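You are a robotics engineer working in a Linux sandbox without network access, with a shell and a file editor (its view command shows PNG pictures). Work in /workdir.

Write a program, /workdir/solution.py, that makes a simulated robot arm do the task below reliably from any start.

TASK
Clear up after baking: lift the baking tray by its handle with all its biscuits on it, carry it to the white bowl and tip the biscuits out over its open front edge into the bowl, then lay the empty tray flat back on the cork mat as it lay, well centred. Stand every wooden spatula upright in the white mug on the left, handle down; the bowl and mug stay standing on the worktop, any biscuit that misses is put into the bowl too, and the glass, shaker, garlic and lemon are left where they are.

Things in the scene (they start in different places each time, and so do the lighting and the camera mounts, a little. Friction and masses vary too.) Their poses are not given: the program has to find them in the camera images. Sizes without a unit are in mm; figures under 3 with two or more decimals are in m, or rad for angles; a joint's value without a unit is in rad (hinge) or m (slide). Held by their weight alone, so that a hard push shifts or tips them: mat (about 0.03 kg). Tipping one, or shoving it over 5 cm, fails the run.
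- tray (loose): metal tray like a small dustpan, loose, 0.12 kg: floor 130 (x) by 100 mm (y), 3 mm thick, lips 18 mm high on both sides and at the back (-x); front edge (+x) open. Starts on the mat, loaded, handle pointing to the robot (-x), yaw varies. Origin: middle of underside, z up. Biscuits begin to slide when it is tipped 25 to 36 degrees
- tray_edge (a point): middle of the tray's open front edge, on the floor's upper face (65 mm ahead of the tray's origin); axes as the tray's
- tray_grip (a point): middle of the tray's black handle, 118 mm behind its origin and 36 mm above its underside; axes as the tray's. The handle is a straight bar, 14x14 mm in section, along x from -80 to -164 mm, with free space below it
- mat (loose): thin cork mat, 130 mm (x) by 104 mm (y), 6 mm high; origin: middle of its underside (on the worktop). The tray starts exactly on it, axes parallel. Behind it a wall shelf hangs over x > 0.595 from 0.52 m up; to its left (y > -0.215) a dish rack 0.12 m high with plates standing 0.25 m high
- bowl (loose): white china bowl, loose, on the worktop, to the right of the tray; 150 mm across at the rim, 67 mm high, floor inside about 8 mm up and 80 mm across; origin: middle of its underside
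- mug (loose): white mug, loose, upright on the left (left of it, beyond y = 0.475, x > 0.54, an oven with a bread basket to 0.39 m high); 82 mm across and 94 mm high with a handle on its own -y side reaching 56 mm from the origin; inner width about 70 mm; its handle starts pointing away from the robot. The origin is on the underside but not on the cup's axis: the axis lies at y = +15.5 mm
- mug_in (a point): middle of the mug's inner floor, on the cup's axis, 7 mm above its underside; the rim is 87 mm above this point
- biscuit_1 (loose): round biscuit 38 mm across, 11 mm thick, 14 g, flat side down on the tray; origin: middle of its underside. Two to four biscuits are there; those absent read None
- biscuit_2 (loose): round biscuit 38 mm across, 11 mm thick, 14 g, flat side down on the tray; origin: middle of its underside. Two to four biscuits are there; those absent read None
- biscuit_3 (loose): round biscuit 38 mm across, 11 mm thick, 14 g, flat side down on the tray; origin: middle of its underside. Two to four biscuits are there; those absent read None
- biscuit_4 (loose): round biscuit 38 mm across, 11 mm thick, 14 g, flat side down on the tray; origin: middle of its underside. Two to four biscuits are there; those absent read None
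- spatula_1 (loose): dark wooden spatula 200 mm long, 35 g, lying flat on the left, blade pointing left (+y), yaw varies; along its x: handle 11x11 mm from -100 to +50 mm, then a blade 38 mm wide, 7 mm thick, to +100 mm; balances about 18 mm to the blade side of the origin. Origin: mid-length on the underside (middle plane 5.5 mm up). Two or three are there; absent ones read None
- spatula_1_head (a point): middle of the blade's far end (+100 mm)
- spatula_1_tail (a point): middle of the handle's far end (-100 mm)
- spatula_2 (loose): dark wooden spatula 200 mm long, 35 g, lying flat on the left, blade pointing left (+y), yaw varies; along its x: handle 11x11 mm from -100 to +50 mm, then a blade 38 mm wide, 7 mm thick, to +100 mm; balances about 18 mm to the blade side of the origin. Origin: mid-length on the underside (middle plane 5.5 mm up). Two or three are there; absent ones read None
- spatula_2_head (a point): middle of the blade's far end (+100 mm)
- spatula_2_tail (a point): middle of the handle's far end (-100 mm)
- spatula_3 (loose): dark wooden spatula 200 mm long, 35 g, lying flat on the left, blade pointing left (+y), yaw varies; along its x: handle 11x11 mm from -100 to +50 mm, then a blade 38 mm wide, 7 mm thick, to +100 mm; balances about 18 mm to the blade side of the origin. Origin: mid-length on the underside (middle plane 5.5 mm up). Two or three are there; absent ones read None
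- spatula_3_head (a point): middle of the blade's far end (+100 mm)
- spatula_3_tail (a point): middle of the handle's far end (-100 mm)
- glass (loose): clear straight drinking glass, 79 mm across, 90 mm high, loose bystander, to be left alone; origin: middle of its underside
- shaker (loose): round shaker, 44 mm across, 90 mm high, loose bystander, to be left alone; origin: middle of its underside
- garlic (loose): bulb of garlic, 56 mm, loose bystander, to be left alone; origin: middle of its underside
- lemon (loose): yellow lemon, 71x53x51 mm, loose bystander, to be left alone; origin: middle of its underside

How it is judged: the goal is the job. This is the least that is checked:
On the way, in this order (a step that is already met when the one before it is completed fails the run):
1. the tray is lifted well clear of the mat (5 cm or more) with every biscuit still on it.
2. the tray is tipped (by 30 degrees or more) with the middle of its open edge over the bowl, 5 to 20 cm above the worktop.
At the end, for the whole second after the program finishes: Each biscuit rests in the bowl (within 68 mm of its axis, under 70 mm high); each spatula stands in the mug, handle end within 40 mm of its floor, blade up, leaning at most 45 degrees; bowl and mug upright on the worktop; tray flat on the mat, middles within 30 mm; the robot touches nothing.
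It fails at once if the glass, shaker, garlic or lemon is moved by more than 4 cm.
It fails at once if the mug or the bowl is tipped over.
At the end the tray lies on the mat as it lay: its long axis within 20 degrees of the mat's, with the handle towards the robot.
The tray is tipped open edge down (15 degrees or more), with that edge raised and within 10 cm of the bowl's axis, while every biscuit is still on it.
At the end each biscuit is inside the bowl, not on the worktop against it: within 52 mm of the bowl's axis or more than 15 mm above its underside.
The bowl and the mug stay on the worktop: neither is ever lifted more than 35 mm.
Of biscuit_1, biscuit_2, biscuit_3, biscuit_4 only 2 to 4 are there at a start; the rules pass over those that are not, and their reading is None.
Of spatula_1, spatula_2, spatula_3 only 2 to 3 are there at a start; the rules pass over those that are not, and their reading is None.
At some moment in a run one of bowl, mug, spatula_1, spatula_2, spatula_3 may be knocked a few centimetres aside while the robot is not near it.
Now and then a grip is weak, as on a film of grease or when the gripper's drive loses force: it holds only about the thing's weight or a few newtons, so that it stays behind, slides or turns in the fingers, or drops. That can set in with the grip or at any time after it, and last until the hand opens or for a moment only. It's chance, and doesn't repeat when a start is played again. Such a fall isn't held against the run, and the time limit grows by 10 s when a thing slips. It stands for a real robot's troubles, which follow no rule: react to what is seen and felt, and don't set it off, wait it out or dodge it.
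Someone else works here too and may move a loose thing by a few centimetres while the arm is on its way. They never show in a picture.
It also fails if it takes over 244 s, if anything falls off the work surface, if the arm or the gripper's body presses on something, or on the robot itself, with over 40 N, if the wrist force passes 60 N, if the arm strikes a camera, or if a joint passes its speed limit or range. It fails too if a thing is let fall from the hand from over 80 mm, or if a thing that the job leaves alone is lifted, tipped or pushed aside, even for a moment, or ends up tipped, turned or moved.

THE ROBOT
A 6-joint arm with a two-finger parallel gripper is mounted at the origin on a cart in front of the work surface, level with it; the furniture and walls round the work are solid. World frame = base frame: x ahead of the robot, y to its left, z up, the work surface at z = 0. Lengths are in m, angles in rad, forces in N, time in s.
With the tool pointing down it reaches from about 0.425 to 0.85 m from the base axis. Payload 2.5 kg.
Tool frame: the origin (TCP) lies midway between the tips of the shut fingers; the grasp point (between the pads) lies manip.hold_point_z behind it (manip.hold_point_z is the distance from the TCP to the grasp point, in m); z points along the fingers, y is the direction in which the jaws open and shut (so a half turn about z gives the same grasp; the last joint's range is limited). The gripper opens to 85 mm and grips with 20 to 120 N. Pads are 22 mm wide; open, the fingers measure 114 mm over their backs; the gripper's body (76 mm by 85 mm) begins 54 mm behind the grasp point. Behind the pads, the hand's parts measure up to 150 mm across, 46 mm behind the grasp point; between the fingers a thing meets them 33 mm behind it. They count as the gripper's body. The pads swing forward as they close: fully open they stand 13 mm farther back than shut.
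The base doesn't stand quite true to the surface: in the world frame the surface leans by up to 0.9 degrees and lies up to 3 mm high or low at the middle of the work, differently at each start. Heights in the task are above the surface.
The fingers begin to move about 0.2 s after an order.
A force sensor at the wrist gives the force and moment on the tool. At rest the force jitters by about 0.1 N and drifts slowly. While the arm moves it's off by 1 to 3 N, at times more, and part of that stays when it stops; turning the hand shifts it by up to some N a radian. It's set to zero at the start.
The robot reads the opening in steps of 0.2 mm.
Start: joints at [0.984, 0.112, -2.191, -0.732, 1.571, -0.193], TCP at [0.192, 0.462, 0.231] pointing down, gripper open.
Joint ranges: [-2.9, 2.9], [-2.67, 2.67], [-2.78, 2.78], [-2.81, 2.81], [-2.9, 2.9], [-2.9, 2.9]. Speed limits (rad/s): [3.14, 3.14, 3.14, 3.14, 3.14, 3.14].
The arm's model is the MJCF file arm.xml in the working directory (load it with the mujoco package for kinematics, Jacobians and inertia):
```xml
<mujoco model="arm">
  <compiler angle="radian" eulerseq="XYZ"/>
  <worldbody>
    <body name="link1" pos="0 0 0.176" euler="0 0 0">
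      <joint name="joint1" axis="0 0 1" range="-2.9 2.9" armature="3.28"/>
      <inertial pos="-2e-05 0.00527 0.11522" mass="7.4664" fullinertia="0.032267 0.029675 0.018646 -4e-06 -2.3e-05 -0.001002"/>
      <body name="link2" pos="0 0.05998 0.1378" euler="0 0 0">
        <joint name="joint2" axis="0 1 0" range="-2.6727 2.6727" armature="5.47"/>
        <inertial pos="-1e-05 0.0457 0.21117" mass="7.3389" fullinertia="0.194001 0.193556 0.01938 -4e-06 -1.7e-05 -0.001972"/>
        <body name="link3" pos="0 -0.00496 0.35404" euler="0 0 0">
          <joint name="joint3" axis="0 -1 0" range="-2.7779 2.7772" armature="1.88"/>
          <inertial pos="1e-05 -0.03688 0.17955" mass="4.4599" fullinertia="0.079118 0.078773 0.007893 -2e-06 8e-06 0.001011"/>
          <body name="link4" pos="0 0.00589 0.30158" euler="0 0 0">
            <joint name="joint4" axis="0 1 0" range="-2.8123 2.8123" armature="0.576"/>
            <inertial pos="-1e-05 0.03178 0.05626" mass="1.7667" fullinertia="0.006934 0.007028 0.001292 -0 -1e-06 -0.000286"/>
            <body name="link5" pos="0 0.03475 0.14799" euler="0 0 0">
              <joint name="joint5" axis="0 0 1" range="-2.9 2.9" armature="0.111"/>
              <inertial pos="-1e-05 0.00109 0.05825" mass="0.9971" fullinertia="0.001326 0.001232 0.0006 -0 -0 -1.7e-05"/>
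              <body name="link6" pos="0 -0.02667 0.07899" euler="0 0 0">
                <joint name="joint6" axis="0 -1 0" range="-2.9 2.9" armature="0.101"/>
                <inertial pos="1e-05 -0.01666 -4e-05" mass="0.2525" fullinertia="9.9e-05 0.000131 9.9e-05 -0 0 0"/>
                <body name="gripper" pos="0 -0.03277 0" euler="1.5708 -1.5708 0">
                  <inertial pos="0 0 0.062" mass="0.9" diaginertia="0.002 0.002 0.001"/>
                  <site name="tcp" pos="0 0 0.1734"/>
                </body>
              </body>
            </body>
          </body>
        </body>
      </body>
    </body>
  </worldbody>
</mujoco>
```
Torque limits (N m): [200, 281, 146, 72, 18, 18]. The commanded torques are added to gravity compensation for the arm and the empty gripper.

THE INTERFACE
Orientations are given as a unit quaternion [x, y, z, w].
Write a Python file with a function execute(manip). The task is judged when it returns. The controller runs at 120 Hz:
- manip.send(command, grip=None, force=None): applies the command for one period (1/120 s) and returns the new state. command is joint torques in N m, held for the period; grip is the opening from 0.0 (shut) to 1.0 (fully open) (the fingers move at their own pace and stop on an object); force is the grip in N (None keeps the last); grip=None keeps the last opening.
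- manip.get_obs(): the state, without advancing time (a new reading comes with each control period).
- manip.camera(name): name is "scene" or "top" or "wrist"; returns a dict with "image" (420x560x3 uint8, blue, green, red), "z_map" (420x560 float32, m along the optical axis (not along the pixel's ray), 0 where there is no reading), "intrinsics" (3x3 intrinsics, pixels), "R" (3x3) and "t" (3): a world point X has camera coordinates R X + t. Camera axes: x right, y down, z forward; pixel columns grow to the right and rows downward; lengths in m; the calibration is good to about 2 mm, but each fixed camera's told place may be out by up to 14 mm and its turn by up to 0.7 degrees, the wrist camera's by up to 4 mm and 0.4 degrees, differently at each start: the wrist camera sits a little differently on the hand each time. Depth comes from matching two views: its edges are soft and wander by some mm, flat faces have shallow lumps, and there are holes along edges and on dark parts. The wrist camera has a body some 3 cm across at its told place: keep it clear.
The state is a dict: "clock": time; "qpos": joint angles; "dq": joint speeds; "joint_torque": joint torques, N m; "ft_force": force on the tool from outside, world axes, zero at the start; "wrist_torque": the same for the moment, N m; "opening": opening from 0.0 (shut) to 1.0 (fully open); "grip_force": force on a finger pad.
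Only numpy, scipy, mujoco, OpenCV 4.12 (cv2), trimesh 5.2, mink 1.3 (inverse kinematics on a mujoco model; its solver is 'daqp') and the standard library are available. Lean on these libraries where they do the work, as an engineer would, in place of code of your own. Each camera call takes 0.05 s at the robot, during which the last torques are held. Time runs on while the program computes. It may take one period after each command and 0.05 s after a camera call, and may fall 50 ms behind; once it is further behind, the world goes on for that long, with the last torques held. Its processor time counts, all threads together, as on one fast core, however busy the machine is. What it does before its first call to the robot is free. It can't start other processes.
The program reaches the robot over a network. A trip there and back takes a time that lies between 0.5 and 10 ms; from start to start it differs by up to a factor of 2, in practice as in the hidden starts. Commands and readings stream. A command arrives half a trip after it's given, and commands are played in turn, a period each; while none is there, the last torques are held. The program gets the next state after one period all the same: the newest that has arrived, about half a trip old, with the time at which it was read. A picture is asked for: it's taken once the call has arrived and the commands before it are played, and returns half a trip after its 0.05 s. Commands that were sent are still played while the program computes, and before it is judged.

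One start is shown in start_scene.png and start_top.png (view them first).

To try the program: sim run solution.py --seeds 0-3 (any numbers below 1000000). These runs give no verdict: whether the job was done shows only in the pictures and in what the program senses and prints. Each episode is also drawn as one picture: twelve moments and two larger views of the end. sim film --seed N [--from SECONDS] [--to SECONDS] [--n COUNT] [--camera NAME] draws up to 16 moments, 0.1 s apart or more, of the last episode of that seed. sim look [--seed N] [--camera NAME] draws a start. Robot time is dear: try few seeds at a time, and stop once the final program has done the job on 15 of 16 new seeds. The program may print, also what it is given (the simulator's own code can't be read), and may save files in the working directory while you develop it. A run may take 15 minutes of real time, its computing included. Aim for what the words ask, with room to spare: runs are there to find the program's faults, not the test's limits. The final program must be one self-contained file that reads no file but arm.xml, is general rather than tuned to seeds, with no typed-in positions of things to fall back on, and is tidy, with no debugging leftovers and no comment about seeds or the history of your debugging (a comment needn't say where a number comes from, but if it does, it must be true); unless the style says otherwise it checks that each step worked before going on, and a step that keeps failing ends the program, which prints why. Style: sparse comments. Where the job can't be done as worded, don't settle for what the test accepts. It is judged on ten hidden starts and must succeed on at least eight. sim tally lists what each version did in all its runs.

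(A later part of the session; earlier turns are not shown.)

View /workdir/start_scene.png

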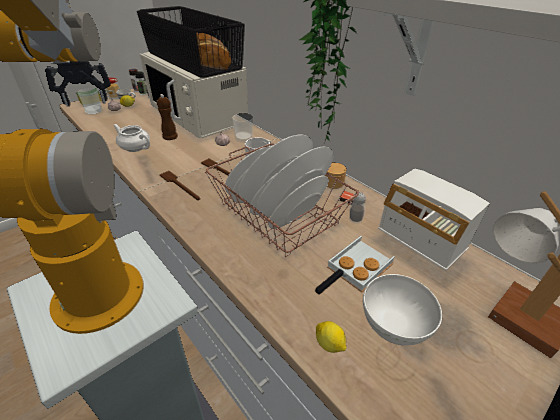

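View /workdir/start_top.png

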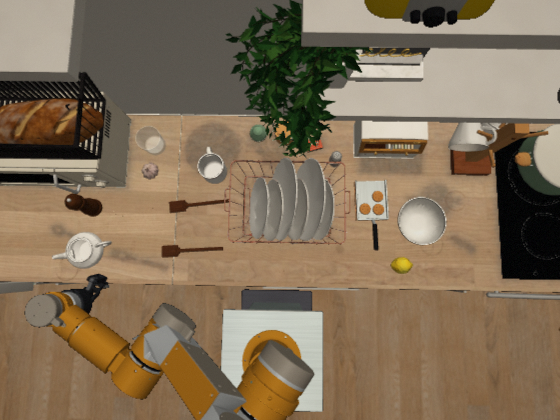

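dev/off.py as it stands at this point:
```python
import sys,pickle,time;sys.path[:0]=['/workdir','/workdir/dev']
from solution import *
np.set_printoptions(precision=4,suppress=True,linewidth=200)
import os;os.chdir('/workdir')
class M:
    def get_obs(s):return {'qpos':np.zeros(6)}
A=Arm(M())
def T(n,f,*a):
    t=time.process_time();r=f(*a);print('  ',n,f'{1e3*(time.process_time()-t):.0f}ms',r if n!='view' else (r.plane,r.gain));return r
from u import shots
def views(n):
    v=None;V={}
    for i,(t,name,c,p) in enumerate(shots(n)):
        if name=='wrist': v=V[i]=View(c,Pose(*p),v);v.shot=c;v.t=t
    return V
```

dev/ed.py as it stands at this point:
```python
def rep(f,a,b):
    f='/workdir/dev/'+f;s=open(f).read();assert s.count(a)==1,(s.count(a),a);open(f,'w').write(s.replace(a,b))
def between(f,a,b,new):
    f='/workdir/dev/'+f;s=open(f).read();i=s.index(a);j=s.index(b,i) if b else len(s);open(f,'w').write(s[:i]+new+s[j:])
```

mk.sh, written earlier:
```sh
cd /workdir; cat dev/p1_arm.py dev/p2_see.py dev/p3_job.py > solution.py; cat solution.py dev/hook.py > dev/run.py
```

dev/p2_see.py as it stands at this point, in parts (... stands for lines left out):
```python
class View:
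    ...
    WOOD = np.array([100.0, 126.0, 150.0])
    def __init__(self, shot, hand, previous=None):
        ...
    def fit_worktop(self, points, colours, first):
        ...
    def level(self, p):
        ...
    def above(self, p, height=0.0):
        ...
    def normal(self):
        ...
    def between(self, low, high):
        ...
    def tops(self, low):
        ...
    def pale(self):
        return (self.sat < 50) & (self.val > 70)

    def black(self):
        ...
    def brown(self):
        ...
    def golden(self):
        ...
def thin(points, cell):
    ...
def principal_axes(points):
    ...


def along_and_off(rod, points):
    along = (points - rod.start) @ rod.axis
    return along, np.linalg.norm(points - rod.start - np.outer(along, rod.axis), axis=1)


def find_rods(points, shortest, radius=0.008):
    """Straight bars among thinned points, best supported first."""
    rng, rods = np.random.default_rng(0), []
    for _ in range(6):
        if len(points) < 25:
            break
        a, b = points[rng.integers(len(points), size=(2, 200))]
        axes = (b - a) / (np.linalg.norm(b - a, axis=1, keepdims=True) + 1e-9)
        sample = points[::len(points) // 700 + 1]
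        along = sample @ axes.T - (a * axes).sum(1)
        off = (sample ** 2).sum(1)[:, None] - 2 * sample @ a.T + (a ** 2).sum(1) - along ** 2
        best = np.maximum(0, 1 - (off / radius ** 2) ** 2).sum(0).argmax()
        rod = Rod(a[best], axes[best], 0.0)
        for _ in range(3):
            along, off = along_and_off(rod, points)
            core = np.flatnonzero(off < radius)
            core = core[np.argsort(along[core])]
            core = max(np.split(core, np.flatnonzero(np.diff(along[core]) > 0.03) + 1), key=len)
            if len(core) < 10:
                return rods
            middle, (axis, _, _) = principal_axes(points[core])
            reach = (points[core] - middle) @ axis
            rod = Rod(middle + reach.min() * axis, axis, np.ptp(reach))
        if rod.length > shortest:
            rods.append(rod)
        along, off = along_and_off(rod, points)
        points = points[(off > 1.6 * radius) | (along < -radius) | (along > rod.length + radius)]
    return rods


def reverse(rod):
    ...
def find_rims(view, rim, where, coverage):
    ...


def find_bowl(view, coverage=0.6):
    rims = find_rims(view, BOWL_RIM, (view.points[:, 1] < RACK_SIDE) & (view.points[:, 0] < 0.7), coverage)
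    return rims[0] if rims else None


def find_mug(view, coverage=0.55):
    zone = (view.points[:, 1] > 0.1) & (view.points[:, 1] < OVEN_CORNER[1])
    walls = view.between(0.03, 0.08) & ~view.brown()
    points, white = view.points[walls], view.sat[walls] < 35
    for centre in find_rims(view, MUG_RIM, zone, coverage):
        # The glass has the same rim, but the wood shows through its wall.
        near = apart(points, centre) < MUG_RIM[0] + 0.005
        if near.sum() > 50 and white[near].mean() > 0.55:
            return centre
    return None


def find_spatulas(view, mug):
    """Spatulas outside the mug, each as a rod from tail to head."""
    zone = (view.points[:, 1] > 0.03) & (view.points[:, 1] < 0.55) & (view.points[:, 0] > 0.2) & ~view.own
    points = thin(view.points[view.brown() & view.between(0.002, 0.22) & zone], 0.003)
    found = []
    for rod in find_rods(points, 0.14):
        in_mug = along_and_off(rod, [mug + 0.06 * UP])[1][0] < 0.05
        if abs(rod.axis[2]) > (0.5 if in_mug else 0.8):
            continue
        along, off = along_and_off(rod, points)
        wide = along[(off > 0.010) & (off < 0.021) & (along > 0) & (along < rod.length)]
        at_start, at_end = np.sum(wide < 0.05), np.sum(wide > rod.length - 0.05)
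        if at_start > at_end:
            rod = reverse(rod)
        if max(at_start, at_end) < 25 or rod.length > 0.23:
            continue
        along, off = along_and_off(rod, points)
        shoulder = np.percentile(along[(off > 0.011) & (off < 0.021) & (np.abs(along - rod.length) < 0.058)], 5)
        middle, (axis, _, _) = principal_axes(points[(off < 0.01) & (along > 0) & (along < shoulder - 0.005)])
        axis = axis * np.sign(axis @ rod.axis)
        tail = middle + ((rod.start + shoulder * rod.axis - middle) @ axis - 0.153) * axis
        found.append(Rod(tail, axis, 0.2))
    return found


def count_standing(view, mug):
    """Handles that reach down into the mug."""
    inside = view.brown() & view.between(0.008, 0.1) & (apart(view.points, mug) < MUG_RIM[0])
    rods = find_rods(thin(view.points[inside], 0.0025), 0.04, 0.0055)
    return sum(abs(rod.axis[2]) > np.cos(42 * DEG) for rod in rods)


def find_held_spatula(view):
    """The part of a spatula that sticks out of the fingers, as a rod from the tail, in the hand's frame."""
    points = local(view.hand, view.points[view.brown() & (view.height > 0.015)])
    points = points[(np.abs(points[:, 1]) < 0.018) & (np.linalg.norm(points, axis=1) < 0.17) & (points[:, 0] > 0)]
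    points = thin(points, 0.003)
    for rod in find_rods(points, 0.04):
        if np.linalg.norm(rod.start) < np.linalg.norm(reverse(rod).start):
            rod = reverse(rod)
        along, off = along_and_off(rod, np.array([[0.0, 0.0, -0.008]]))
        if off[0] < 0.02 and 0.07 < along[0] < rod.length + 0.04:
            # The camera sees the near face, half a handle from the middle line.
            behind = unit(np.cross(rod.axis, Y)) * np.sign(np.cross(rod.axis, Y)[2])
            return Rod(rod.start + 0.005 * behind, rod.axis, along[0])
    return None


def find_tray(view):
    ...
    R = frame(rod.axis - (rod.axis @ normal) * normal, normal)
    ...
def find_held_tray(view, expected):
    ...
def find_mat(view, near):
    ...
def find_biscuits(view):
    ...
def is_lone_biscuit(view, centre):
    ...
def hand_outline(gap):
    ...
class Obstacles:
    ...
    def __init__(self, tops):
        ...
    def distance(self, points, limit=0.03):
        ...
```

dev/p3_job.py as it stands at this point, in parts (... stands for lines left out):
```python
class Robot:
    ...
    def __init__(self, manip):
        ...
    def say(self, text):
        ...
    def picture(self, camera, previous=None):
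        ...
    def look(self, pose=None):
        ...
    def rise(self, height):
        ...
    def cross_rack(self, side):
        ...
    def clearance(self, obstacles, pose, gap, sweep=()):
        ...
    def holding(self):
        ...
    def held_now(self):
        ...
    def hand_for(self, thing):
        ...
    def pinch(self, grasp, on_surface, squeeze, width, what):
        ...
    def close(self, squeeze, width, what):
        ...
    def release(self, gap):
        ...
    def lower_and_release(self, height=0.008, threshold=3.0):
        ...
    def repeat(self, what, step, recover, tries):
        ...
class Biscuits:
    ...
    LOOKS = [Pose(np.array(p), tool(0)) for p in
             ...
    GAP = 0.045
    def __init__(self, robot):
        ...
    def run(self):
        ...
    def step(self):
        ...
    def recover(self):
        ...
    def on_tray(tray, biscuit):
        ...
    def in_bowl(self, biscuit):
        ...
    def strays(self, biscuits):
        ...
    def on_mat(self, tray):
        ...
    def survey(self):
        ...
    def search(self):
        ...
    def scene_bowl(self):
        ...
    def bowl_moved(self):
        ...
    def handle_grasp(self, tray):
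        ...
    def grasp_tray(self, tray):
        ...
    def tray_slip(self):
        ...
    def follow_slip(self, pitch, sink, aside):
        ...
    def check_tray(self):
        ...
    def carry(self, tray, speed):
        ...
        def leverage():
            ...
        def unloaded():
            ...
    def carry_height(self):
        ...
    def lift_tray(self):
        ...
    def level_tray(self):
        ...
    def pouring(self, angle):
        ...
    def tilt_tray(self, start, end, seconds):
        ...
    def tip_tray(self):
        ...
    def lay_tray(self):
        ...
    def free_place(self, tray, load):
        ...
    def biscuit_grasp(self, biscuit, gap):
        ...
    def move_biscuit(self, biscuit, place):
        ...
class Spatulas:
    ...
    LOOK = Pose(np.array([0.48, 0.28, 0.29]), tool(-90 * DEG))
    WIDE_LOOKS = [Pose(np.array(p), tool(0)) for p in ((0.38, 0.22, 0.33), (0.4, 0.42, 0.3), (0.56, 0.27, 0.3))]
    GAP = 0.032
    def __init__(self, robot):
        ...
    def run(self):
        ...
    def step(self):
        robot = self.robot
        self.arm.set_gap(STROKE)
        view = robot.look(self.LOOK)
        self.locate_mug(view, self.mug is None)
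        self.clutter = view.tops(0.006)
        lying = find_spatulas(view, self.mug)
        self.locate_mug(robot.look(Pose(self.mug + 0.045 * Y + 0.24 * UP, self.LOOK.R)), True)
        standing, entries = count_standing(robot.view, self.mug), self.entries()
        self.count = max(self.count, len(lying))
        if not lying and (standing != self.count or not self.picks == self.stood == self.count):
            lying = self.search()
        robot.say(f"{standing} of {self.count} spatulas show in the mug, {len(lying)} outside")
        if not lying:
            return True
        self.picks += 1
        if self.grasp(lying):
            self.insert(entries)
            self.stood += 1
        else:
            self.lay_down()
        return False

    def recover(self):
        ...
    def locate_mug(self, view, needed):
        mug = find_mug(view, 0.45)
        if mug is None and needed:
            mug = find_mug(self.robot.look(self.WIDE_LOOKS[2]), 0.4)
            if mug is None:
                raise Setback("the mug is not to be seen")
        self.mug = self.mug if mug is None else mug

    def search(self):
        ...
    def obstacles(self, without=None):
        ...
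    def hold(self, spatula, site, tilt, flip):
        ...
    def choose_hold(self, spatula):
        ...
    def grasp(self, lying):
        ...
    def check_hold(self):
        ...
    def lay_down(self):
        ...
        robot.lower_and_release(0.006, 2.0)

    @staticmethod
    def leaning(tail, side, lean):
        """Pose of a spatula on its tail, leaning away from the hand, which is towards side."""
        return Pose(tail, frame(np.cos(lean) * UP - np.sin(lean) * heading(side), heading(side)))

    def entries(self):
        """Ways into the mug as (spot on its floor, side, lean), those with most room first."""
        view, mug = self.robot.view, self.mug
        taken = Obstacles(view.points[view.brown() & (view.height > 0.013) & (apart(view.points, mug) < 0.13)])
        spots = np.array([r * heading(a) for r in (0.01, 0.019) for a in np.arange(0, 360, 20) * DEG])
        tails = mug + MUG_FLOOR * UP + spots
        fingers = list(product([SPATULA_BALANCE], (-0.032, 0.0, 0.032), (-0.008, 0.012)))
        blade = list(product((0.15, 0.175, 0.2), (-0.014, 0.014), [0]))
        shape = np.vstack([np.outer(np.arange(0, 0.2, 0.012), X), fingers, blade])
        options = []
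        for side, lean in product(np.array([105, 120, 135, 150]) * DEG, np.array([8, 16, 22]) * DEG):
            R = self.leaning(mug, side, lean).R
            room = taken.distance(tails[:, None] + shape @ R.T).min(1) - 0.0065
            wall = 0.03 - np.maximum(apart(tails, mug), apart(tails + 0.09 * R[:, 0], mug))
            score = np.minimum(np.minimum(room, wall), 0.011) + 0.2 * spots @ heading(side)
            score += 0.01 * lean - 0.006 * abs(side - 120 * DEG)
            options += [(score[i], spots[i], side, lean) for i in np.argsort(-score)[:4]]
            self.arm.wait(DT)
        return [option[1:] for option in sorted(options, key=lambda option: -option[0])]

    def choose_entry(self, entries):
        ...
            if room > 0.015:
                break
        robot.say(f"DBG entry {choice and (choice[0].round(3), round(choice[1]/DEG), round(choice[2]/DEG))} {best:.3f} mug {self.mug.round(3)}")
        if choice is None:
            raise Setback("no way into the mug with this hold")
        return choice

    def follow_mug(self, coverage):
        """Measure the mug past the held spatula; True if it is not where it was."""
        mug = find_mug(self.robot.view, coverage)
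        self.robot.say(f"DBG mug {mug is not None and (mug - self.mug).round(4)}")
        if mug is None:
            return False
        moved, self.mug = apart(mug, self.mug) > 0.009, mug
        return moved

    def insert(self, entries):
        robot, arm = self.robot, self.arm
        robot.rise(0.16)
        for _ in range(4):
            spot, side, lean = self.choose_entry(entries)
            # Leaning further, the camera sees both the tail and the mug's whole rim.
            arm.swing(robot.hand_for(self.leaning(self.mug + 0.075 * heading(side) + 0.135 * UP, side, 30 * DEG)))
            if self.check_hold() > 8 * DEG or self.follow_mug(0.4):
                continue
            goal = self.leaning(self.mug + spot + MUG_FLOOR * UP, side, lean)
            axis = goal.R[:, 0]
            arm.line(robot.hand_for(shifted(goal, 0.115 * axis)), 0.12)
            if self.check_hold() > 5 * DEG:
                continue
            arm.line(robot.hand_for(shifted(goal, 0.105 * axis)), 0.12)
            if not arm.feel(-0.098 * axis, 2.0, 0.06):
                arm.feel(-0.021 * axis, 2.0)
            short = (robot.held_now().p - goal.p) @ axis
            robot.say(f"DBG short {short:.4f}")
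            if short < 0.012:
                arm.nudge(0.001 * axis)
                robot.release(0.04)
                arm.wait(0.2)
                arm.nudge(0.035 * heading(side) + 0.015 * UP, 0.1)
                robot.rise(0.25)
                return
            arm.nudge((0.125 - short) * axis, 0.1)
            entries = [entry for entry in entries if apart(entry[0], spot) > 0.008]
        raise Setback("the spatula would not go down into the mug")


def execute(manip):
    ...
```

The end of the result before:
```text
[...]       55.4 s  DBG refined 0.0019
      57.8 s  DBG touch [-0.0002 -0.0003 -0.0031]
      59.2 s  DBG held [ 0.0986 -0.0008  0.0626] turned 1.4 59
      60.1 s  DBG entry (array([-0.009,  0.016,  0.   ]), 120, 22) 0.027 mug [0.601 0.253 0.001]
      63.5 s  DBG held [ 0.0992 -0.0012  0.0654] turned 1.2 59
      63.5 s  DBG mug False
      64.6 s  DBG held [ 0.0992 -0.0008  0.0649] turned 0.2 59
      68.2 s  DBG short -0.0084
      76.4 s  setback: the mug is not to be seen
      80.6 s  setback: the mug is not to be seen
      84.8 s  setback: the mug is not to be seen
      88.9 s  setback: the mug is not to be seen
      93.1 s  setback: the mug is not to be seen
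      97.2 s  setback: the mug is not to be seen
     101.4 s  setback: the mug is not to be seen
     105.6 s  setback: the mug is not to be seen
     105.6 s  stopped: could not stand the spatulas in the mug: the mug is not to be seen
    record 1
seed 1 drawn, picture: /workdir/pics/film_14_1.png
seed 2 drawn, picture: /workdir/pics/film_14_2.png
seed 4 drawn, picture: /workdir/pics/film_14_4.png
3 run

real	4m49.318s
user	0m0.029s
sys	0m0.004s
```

```bash
cd /workdir/dev; cat > masks.py <<'E'
from off import *
rows=[]
for a in sys.argv[1:]:
    n,t=a.split(':');V=views(n);v=min(V.values(),key=lambda v:abs(v.t-float(t)));ok=v.shot['z_map']>0
    def im(a):
        o=np.zeros(ok.shape,'u1');o[ok]=np.clip(a,0,255);o=cv2.applyColorMap(o,cv2.COLORMAP_TURBO);o[~ok]=255;return o
    print(a,v.t,v.gain,v.plane)
    m=np.zeros(ok.shape+(3,),'u1');m[ok]=np.c_[v.pale(),v.golden(),v.brown()]*255
    rows.append(np.hstack([v.shot['image'],im(v.sat),im(v.height*2000),m]))
cv2.imwrite('pics/a.png',np.vstack(rows))
E
python masks.py 2:53.6 2:74.6 1:35 1:76.4
```

View /workdir/pics/a.png

```text
2:53.6 53.525 [1.0638 1.0413 1.0274] [-0.011  -0.0033  0.001 ]
2:74.6 74.5333 [0.7634 0.7778 0.7653] [-0.0138 -0.0057  0.0026]
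1:35 35.05 [0.8696 0.9265 0.9434] [-0.0078 -0.0048  0.0038]
1:76.4 76.375 [0.8772 0.9333 0.9494] [-0.0116 -0.0044  0.004 ]
```

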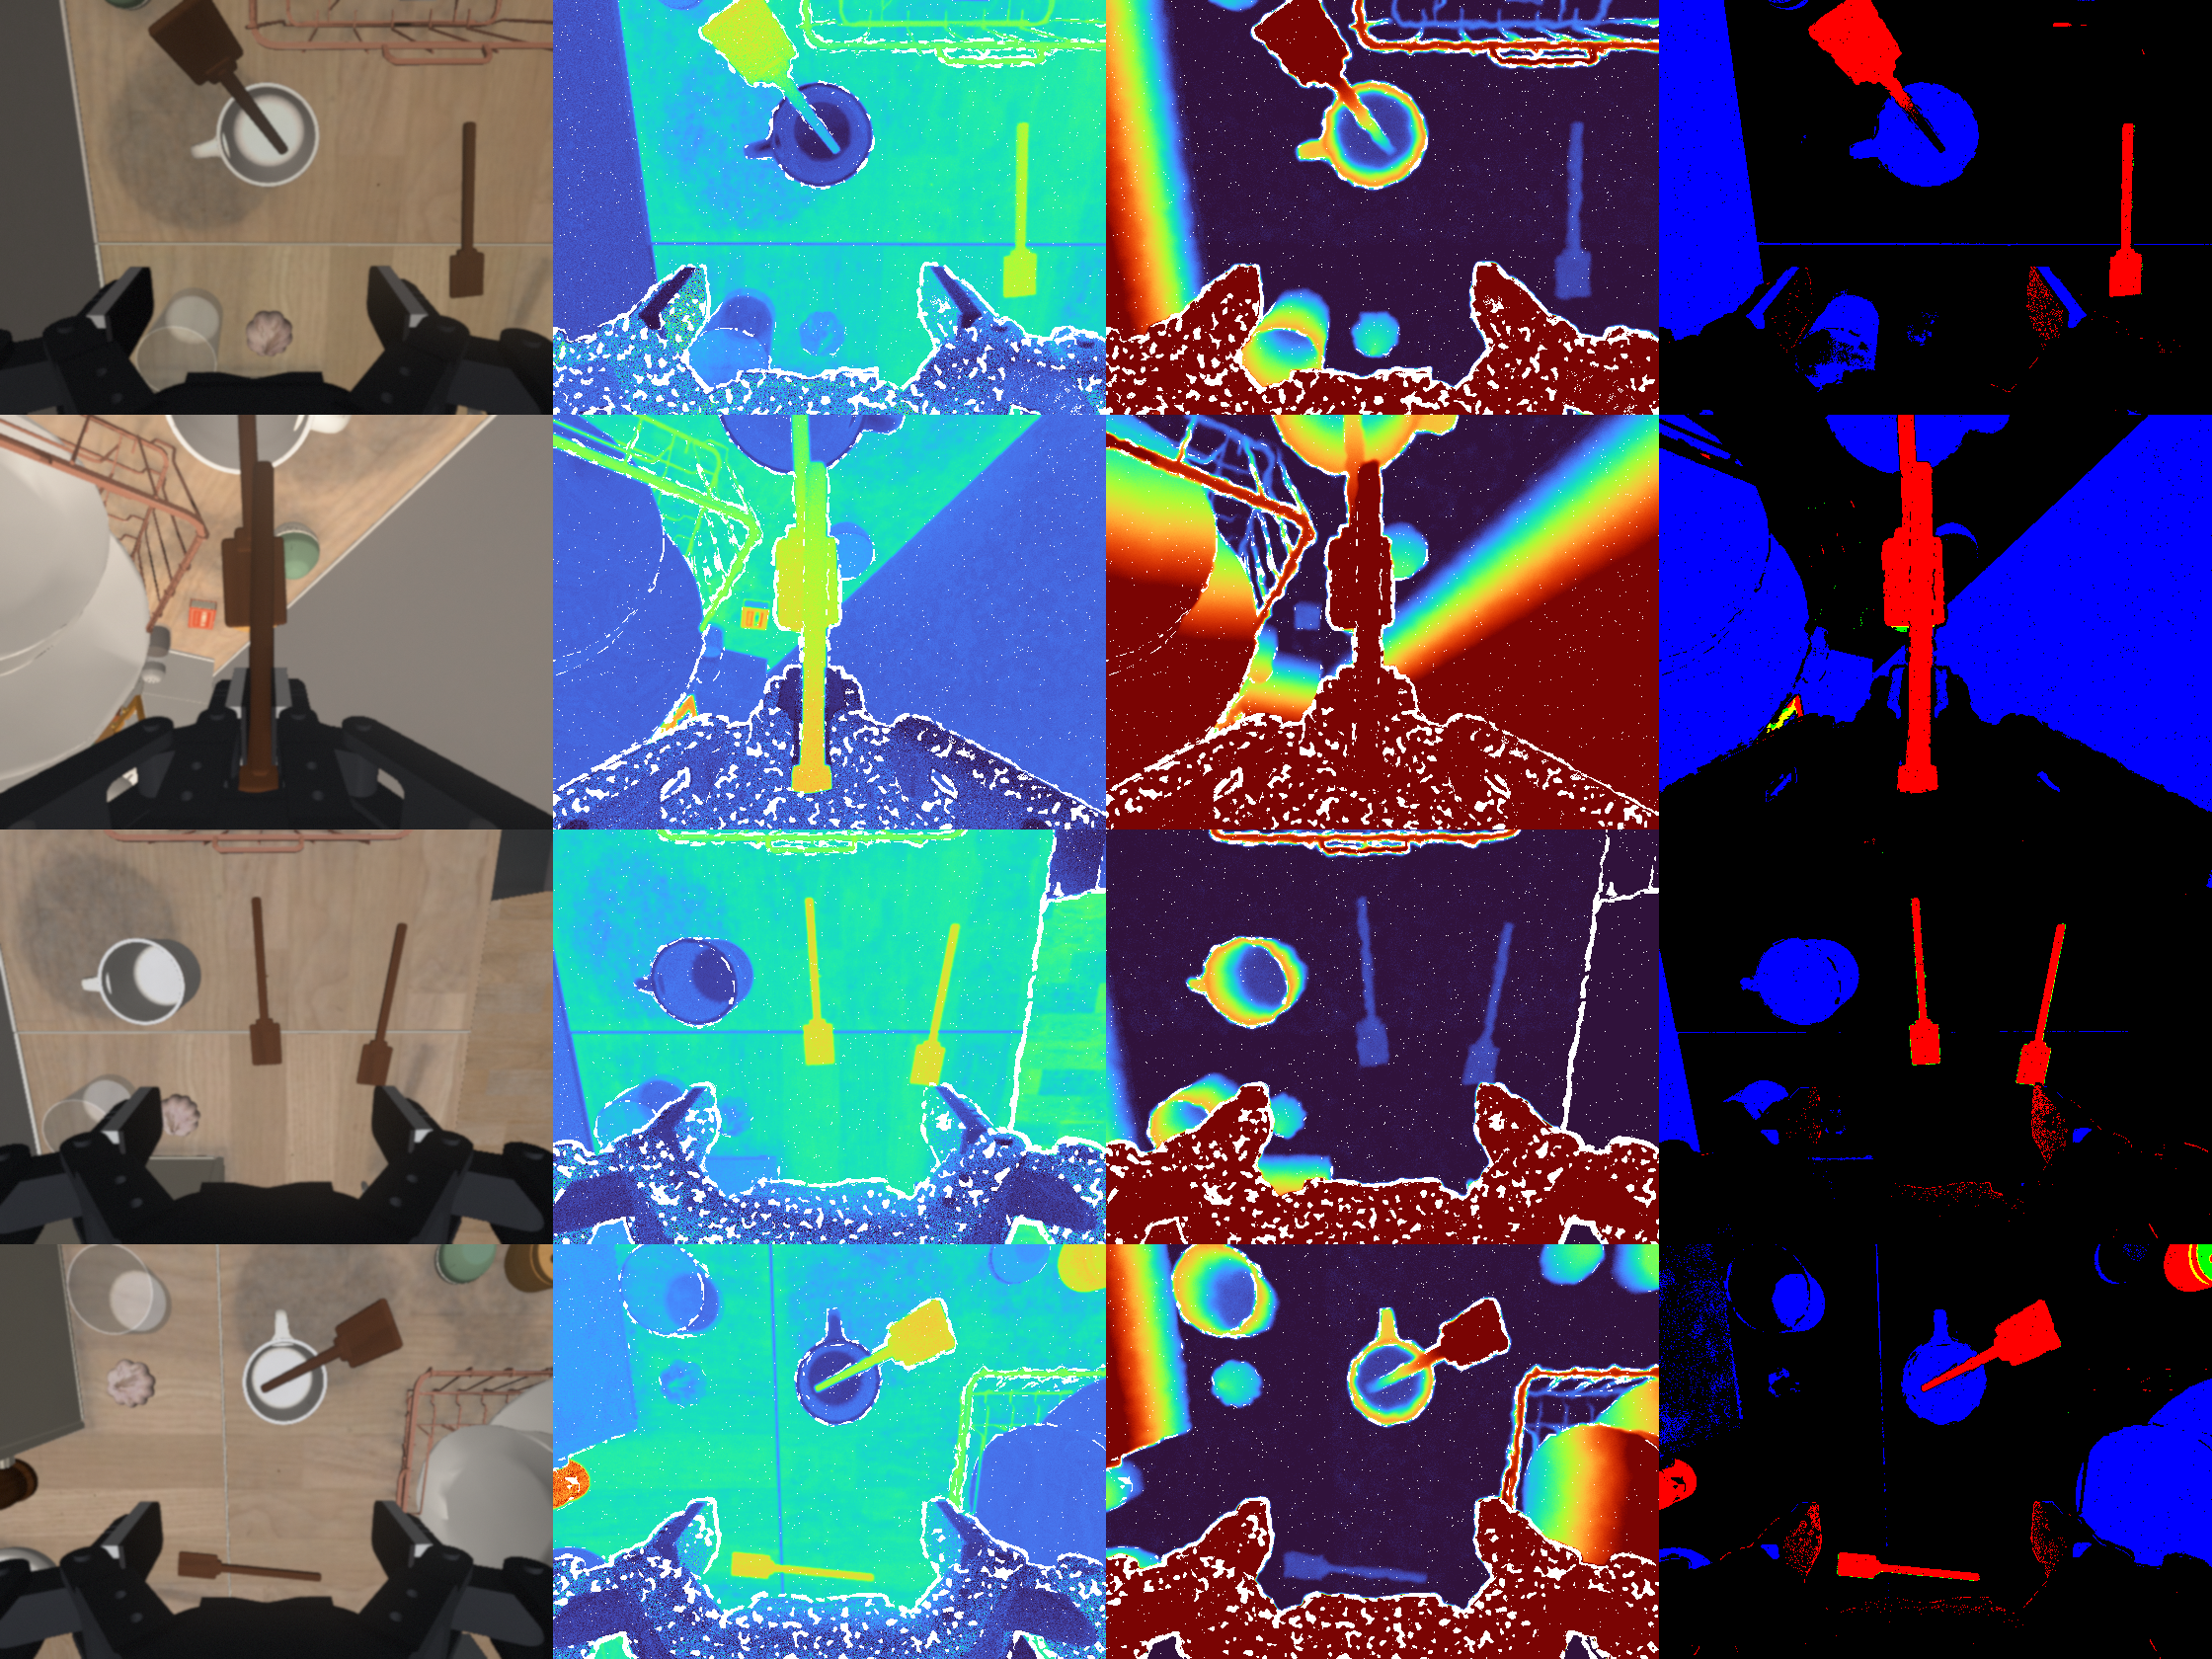

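```bash
cd /workdir/dev; python - <<'E'
from ed import *
rep('p2_see.py',"(self.sat < 50) & (self.val > 70)","(self.sat < 56) & (self.val > 65)")
between('p2_see.py',"def find_mug","def find_spatulas",'''def find_mug(view, last=None):
    zone = (view.points[:, 1] > 0.1) & (view.points[:, 1] < OVEN_CORNER[1])
    rims = find_rims(view, MUG_RIM, zone, 0.6 if last is None else 0.42)
    if last is not None:
        rims = [centre for centre in rims if apart(centre, last) < 0.08]

    # The glass has the same rim, but the wood shows through it.
    def tint(centre):
        return np.percentile(view.sat[(apart(view.points, centre) < MUG_RIM[0] + 0.004) & (view.height > 0.004)], 30)

    return min(rims, key=tint, default=None)


def mug_contents(view, mug):
    """Points on the spatulas that stand in the mug, whose white washes their colour out."""
    off = apart(view.points, mug)
    wall = np.median(view.sat[(off < MUG_RIM[0] + 0.003) & view.between(0.015, 0.08)])
    inside = (off < MUG_RIM[0] - 0.006) & (view.sat > wall + 15)
    return view.points[(inside | (view.brown() & (off < 0.13))) & (view.height > 0.013) & ~view.own]


''')
between('p2_see.py',"def count_standing","def find_held_spatula",'''def count_standing(contents, mug):
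    """Handles that reach down into the mug."""
    inside = contents[(contents[:, 2] < mug[2] + 0.11) & (apart(contents, mug) < 0.05)]
    rods = find_rods(thin(inside, 0.0025), 0.05, 0.006)
    return sum(abs(rod.axis[2]) > np.cos(42 * DEG) for rod in rods)


''')
rep('p2_see.py',"def find_rods(points, shortest, radius=0.008):","def find_rods(points, shortest, radius=0.008, gap=0.03):")
rep('p2_see.py',"np.diff(along[core]) > 0.03)","np.diff(along[core]) > gap)")
rep('p2_see.py',"for rod in find_rods(points, 0.04):","for rod in find_rods(points, 0.04, gap=0.012):")
rep('p2_see.py',"(np.linalg.norm(points, axis=1) < 0.17) & (points[:, 0] > 0)]","(np.linalg.norm(points, axis=1) < 0.16) & (points[:, 0] > 0.015)]")
rep('p3_job.py',"""        standing, entries = count_standing(robot.view, self.mug), self.entries()
""","""        contents = mug_contents(robot.view, self.mug)
        standing = count_standing(contents, self.mug)
""")
rep('p3_job.py',"        self.picks += 1\n","        self.picks += 1\n        entries = self.entries(contents)\n")
rep('p3_job.py',"def entries(self):","def entries(self, contents):")
rep('p3_job.py',"""        view, mug = self.robot.view, self.mug
        taken = Obstacles(view.points[view.brown() & (view.height > 0.013) & (apart(view.points, mug) < 0.13)])
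""","""        mug, taken = self.mug, Obstacles(contents)
""")
rep('p3_job.py',"find_mug(view, 0.45)","find_mug(view, self.mug)")
rep('p3_job.py',"find_mug(self.robot.look(self.WIDE_LOOKS[2]), 0.4)","find_mug(self.robot.look(self.WIDE_LOOKS[2]))")
rep('p3_job.py',"def follow_mug(self, coverage):","def follow_mug(self):")
rep('p3_job.py',"find_mug(self.robot.view, coverage)","find_mug(self.robot.view, self.mug)")
rep('p3_job.py',"self.follow_mug(0.4)","self.follow_mug()")
rep('p3_job.py',"apart(mug, self.mug) > 0.009, mug","apart(mug, self.mug) > 0.015, mug")
rep('p3_job.py',"""            arm.line(robot.hand_for(shifted(goal, 0.115 * axis)), 0.12)
            if self.check_hold() > 5 * DEG:
                continue
            arm.line(robot.hand_for(shifted(goal, 0.105 * axis)), 0.12)
            if not arm.feel(-0.098 * axis, 2.0, 0.06):
""","""            arm.line(robot.hand_for(shifted(goal, 0.11 * axis)), 0.12)
            if not arm.feel(-0.103 * axis, 2.0, 0.06):
""")
E
sh mk.sh; python -c "
from off import *
for n in ('r2','r0',0,1,2):
  V=views(n);last=None
  for i,v in V.items():
    if v.hand.p[1]>0:
      m=find_mug(v,last) if v.hand.p[0]>.45 else None;h=find_held_spatula(v)
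      last=m if m is not None else last
      if last is None: continue
      top=apart(v.hand.p,last+.045*Y)<.01
      print(n,i,round(v.t,1),m,len(find_spatulas(v,last)),('TOP',count_standing(mug_contents(v,last),last)) if top else '',h and (h.start,h.axis))
"
```

```text
r2 19 54.2 [0.5627 0.2347 0.007 ] 3  None
r2 20 55.1 [0.5639 0.2343 0.0064] 3 ('TOP', 0) None
r2 21 56.9 [0.5624 0.2359 0.0053] 3  None
r2 22 60.8 [0.5617 0.236  0.0052] 0  (array([ 0.1009, -0.0001,  0.0645]), array([-0.8498,  0.0038, -0.5271]))
r2 23 65.0 [0.5627 0.2327 0.0072] 0  (array([ 0.0998, -0.0001,  0.0631]), array([-0.8549,  0.0051, -0.5187]))
r2 24 66.1 [0.5633 0.2325 0.0072] 0  (array([ 0.1016, -0.    ,  0.0647]), array([-0.851 ,  0.0028, -0.5252]))
r2 25 75.2 [0.5627 0.2347 0.007 ] 2  None
r2 26 76.0 [0.5639 0.2343 0.0065] 2 ('TOP', np.int64(1)) None
r2 27 78.1 None 2  None
r2 28 82.0 None 0  (array([0.1013, 0.0001, 0.064 ]), array([-0.8526,  0.0013, -0.5225]))
r2 29 86.4 [0.563  0.2326 0.0072] 0  (array([ 0.1002, -0.    ,  0.0632]), array([-0.8533,  0.0031, -0.5214]))
r2 30 87.4 None 0  (array([0.102 , 0.0002, 0.0648]), array([-0.8529,  0.0011, -0.5222]))
r2 31 96.4 [0.5626 0.2348 0.0071] 1  None
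r2 32 97.3 [0.5639 0.2344 0.0064] 1 ('TOP', np.int64(2)) None
r2 33 99.5 None 1  None
r2 34 103.5 None 0  (array([ 0.0999, -0.0002,  0.0629]), array([-0.8549,  0.0018, -0.5188]))
r2 35 107.8 [0.5626 0.2328 0.0072] 1  (array([ 0.1014, -0.    ,  0.0647]), array([-0.8487,  0.0031, -0.5289]))
r2 36 108.7 [0.5626 0.2335 0.0073] 0  (array([ 0.1011, -0.0002,  0.0638]), array([-0.8553,  0.0042, -0.5182]))
r2 37 117.6 [0.5627 0.2351 0.0071] 0  None
r2 38 118.5 [0.5638 0.2344 0.0065] 0 ('TOP', np.int64(5)) None
r2 39 127.6 [0.5628 0.2348 0.007 ] 0  None
r0 15 34.9 [0.5911 0.1938 0.001 ] 3  None
r0 16 35.8 [0.5918 0.193  0.0008] 2  None
r0 17 36.9 [0.5908 0.1951 0.001 ] 3  None
r0 18 40.7 None 0  (array([ 0.0871, -0.0012,  0.0533]), array([-0.8553,  0.0082, -0.5181]))
r0 19 45.1 [0.5883 0.1946 0.0006] 1  (array([ 0.0894, -0.0012,  0.0563]), array([-0.8453,  0.0082, -0.5342]))
r0 20 46.2 [0.5889 0.1944 0.0004] 0  (array([ 0.0895, -0.001 ,  0.0561]), array([-0.8494,  0.0066, -0.5277]))
r0 21 55.6 [0.5911 0.194  0.001 ] 2  None
r0 22 56.5 [0.5915 0.1929 0.0008] 1  None
r0 23 57.7 None 2  None
r0 24 61.5 None 0  (array([ 0.1018, -0.0008,  0.0623]), array([-0.8523,  0.0053, -0.5231]))
r0 25 65.9 [0.5884 0.1947 0.0005] 0  (array([ 0.1013, -0.0008,  0.0625]), array([-0.8508,  0.0038, -0.5254]))
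r0 26 67.1 None 0  (array([ 0.1018, -0.0007,  0.0631]), array([-0.8496,  0.0012, -0.5275]))
r0 27 76.5 [0.591  0.1942 0.001 ] 1  None
r0 28 77.3 [0.5917 0.1931 0.0008] 1  None
r0 29 78.6 None 1  None
r0 30 82.4 None 0  (array([ 0.1007, -0.0008,  0.0608]), array([-0.8577,  0.0022, -0.5141]))
r0 31 87.3 [0.5882 0.1943 0.0005] 1  (array([ 0.0995, -0.0003,  0.0606]), array([-0.8556, -0.0025, -0.5176]))
r0 32 88.4 [0.5888 0.1943 0.0003] 0  (array([ 0.1009, -0.0002,  0.0619]), array([-0.8539, -0.0043, -0.5205]))
r0 33 98.1 [0.5911 0.194  0.001 ] 0  None
0 16 31.7 [0.5804 0.2749 0.0006] 2  None
0 17 32.7 [0.5812 0.2761 0.001 ] 2 ('TOP', 0) None
0 18 34.4 None 2  None
0 19 38.2 None 0  (array([0.0984, 0.0001, 0.0655]), array([-0.8508, -0.0001, -0.5256]))
0 20 42.6 [0.5831 0.2721 0.0024] 0  (array([ 0.0986, -0.0004,  0.0656]), array([-0.8523,  0.005 , -0.523 ]))
0 21 43.7 [0.583  0.2721 0.0031] 0  (array([0.0943, 0.0001, 0.062 ]), array([-0.8576, -0.0018, -0.5143]))
0 22 52.5 [0.5808 0.2753 0.0006] 1  None
0 23 53.5 [0.5811 0.276  0.001 ] 1 ('TOP', np.int64(2)) None
0 24 55.3 None 1  None
0 25 59.1 None 0  (array([0.1011, 0.    , 0.0672]), array([-0.852 , -0.0008, -0.5236]))
0 26 63.6 [0.583  0.2722 0.0025] 0  (array([ 0.0972, -0.    ,  0.0641]), array([-0.8568, -0.0022, -0.5156]))
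0 27 64.5 [0.5827 0.2723 0.0038] 0  (array([0.1014, 0.0002, 0.0678]), array([-0.8498, -0.0045, -0.5272]))
0 28 74.1 [0.5808 0.2753 0.0006] 0  None
0 29 75.0 [0.5812 0.2761 0.001 ] 0 ('TOP', np.int64(3)) None
1 17 35.0 [0.599  0.253  0.0014] 2  None
1 18 36.7 [0.601  0.255  0.0011] 2  None
1 19 38.3 [0.599  0.253  0.0014] 2  None
1 20 39.9 [0.6008 0.255  0.0012] 2  None
1 21 41.5 [0.5992 0.253  0.0014] 2  None
1 22 43.1 [0.6008 0.255  0.0012] 2  None
1 23 44.7 [0.601  0.2525 0.0008] 2 ('TOP', 0) None
1 24 46.4 [0.5995 0.2533 0.0006] 2  None
1 25 52.6 [0.5994 0.2529 0.0014] 2  None
1 26 53.5 [0.6007 0.2525 0.0008] 2 ('TOP', 0) None
1 27 55.3 [0.5994 0.2534 0.0006] 2  None
1 28 59.2 None 0  (array([ 0.0968, -0.0008,  0.0607]), array([-0.8639,  0.0024, -0.5037]))
1 29 63.4 [0.5981 0.2542 0.0004] 0  (array([ 0.0966, -0.0013,  0.0623]), array([-0.8577,  0.0082, -0.514 ]))
1 30 64.6 [0.5984 0.2533 0.0002] 0  (array([ 0.0994, -0.0008,  0.0644]), array([-0.8534,  0.002 , -0.5213]))
1 31 73.8 [0.5995 0.2533 0.0014] 1  None
1 32 74.8 [0.6008 0.2523 0.0008] 1 ('TOP', np.int64(2)) None
1 33 76.4 [0.6011 0.2551 0.0011] 1  None
1 34 78.0 [0.5991 0.2533 0.0014] 1  None
1 35 79.0 [0.6008 0.2523 0.0008] 1 ('TOP', np.int64(2)) None
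1 36 80.5 [0.6008 0.2549 0.0012] 1  None
1 37 82.1 [0.5989 0.2532 0.0014] 1  None
1 38 83.1 [0.6007 0.2523 0.0008] 1 ('TOP', np.int64(2)) None
1 39 84.7 [0.6008 0.2549 0.0011] 1  None
1 40 86.3 [0.5992 0.2531 0.0013] 1  None
1 41 87.3 [0.6008 0.2524 0.0008] 1 ('TOP', np.int64(2)) None
1 42 88.9 [0.6008 0.2551 0.0011] 1  None
1 43 90.5 [0.599  0.2529 0.0014] 1  None
1 44 91.4 [0.6006 0.2523 0.0008] 1 ('TOP', np.int64(2)) None
1 45 93.0 [0.6007 0.2553 0.0011] 1  None
1 46 94.6 [0.5991 0.2528 0.0014] 1  None
1 47 95.6 [0.601  0.2522 0.0008] 1 ('TOP', np.int64(2)) None
1 48 97.2 [0.6006 0.2552 0.0012] 1  None
1 49 98.8 [0.5991 0.2529 0.0014] 1  None
1 50 99.8 [0.6008 0.2525 0.0008] 1 ('TOP', np.int64(2)) None
1 51 101.3 [0.6009 0.2551 0.0011] 1  None
1 52 102.9 [0.5992 0.2531 0.0014] 1  None
1 53 103.9 [0.6008 0.2525 0.0008] 1 ('TOP', np.int64(2)) None
1 54 105.5 [0.601  0.255  0.0012] 1  None
2 16 31.5 [ 0.6034  0.2005 -0.0013] 2  None
2 17 32.4 [ 0.6036  0.1996 -0.0014] 2 ('TOP', 0) None
2 18 34.2 [ 0.6028  0.2015 -0.0022] 2  None
2 19 38.1 None 0  (array([ 0.0982, -0.0033,  0.0611]), array([-0.8603,  0.0008, -0.5097]))
2 20 42.3 [ 0.5967  0.1966 -0.0007] 0  (array([ 0.1   , -0.0038,  0.0627]), array([-0.8594,  0.0056, -0.5112]))
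2 21 43.5 [ 0.597   0.1965 -0.0007] 0  (array([ 0.0994, -0.0035,  0.0626]), array([-0.859 ,  0.0039, -0.512 ]))
2 22 52.6 [ 0.6032  0.2008 -0.0013] 1  None
2 23 53.5 [ 0.6039  0.1997 -0.0014] 1 ('TOP', np.int64(1)) None
2 24 55.5 None 1  None
2 25 59.3 None 0  (array([ 0.0996, -0.003 ,  0.0621]), array([-0.8567, -0.0021, -0.5158]))
2 26 63.8 [ 0.5969  0.1966 -0.0007] 1  (array([ 0.0996, -0.0036,  0.0625]), array([-0.8605,  0.0046, -0.5094]))
2 27 64.7 [ 0.5967  0.1968 -0.0003] 0  (array([ 0.0997, -0.0034,  0.0628]), array([-0.8571,  0.0068, -0.5151]))
2 28 68.8 [ 0.5966  0.1967 -0.0007] 1  (array([ 0.0984, -0.0034,  0.0609]), array([-0.8636,  0.0037, -0.5042]))
2 29 69.8 [ 0.5967  0.1965 -0.0005] 0  (array([ 0.1004, -0.0026,  0.0636]), array([-0.8553, -0.0061, -0.518 ]))
2 30 73.6 [ 0.5965  0.1966 -0.0007] 1  (array([ 0.0982, -0.003 ,  0.0614]), array([-0.8603,  0.001 , -0.5098]))
2 31 74.5 [ 0.5967  0.1963 -0.0006] 0  (array([ 0.1222, -0.0131,  0.1014]), array([-0.7483,  0.0832, -0.6582]))
2 32 75.6 [ 0.5964  0.1974 -0.0008] 0  (array([ 0.0994, -0.0033,  0.0623]), array([-0.8581,  0.0041, -0.5134]))
2 33 84.8 [ 0.603   0.2005 -0.0013] 1  None
2 34 85.8 [ 0.6036  0.1996 -0.0014] 0 ('TOP', np.int64(1)) None
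2 35 87.6 None 1  None
2 36 91.5 None 0  (array([ 0.1008, -0.0034,  0.0627]), array([-0.8573,  0.0001, -0.5149]))
2 37 96.0 [ 0.5969  0.1966 -0.0007] 0  (array([ 0.0993, -0.0037,  0.062 ]), array([-0.8632,  0.0041, -0.5048]))
2 38 97.0 [ 0.5967  0.1968 -0.0006] 0  (array([ 0.1011, -0.0041,  0.0647]), array([-0.8518,  0.0115, -0.5237]))
2 39 106.2 [ 0.6031  0.2007 -0.0012] 0  None
2 40 107.1 [ 0.604   0.1996 -0.0014] 0 ('TOP', np.int64(3)) None
2 41 108.7 None 0  None
2 42 109.8 None 0  None
2 43 110.7 [ 0.5987  0.2032 -0.0017] 0  None
```

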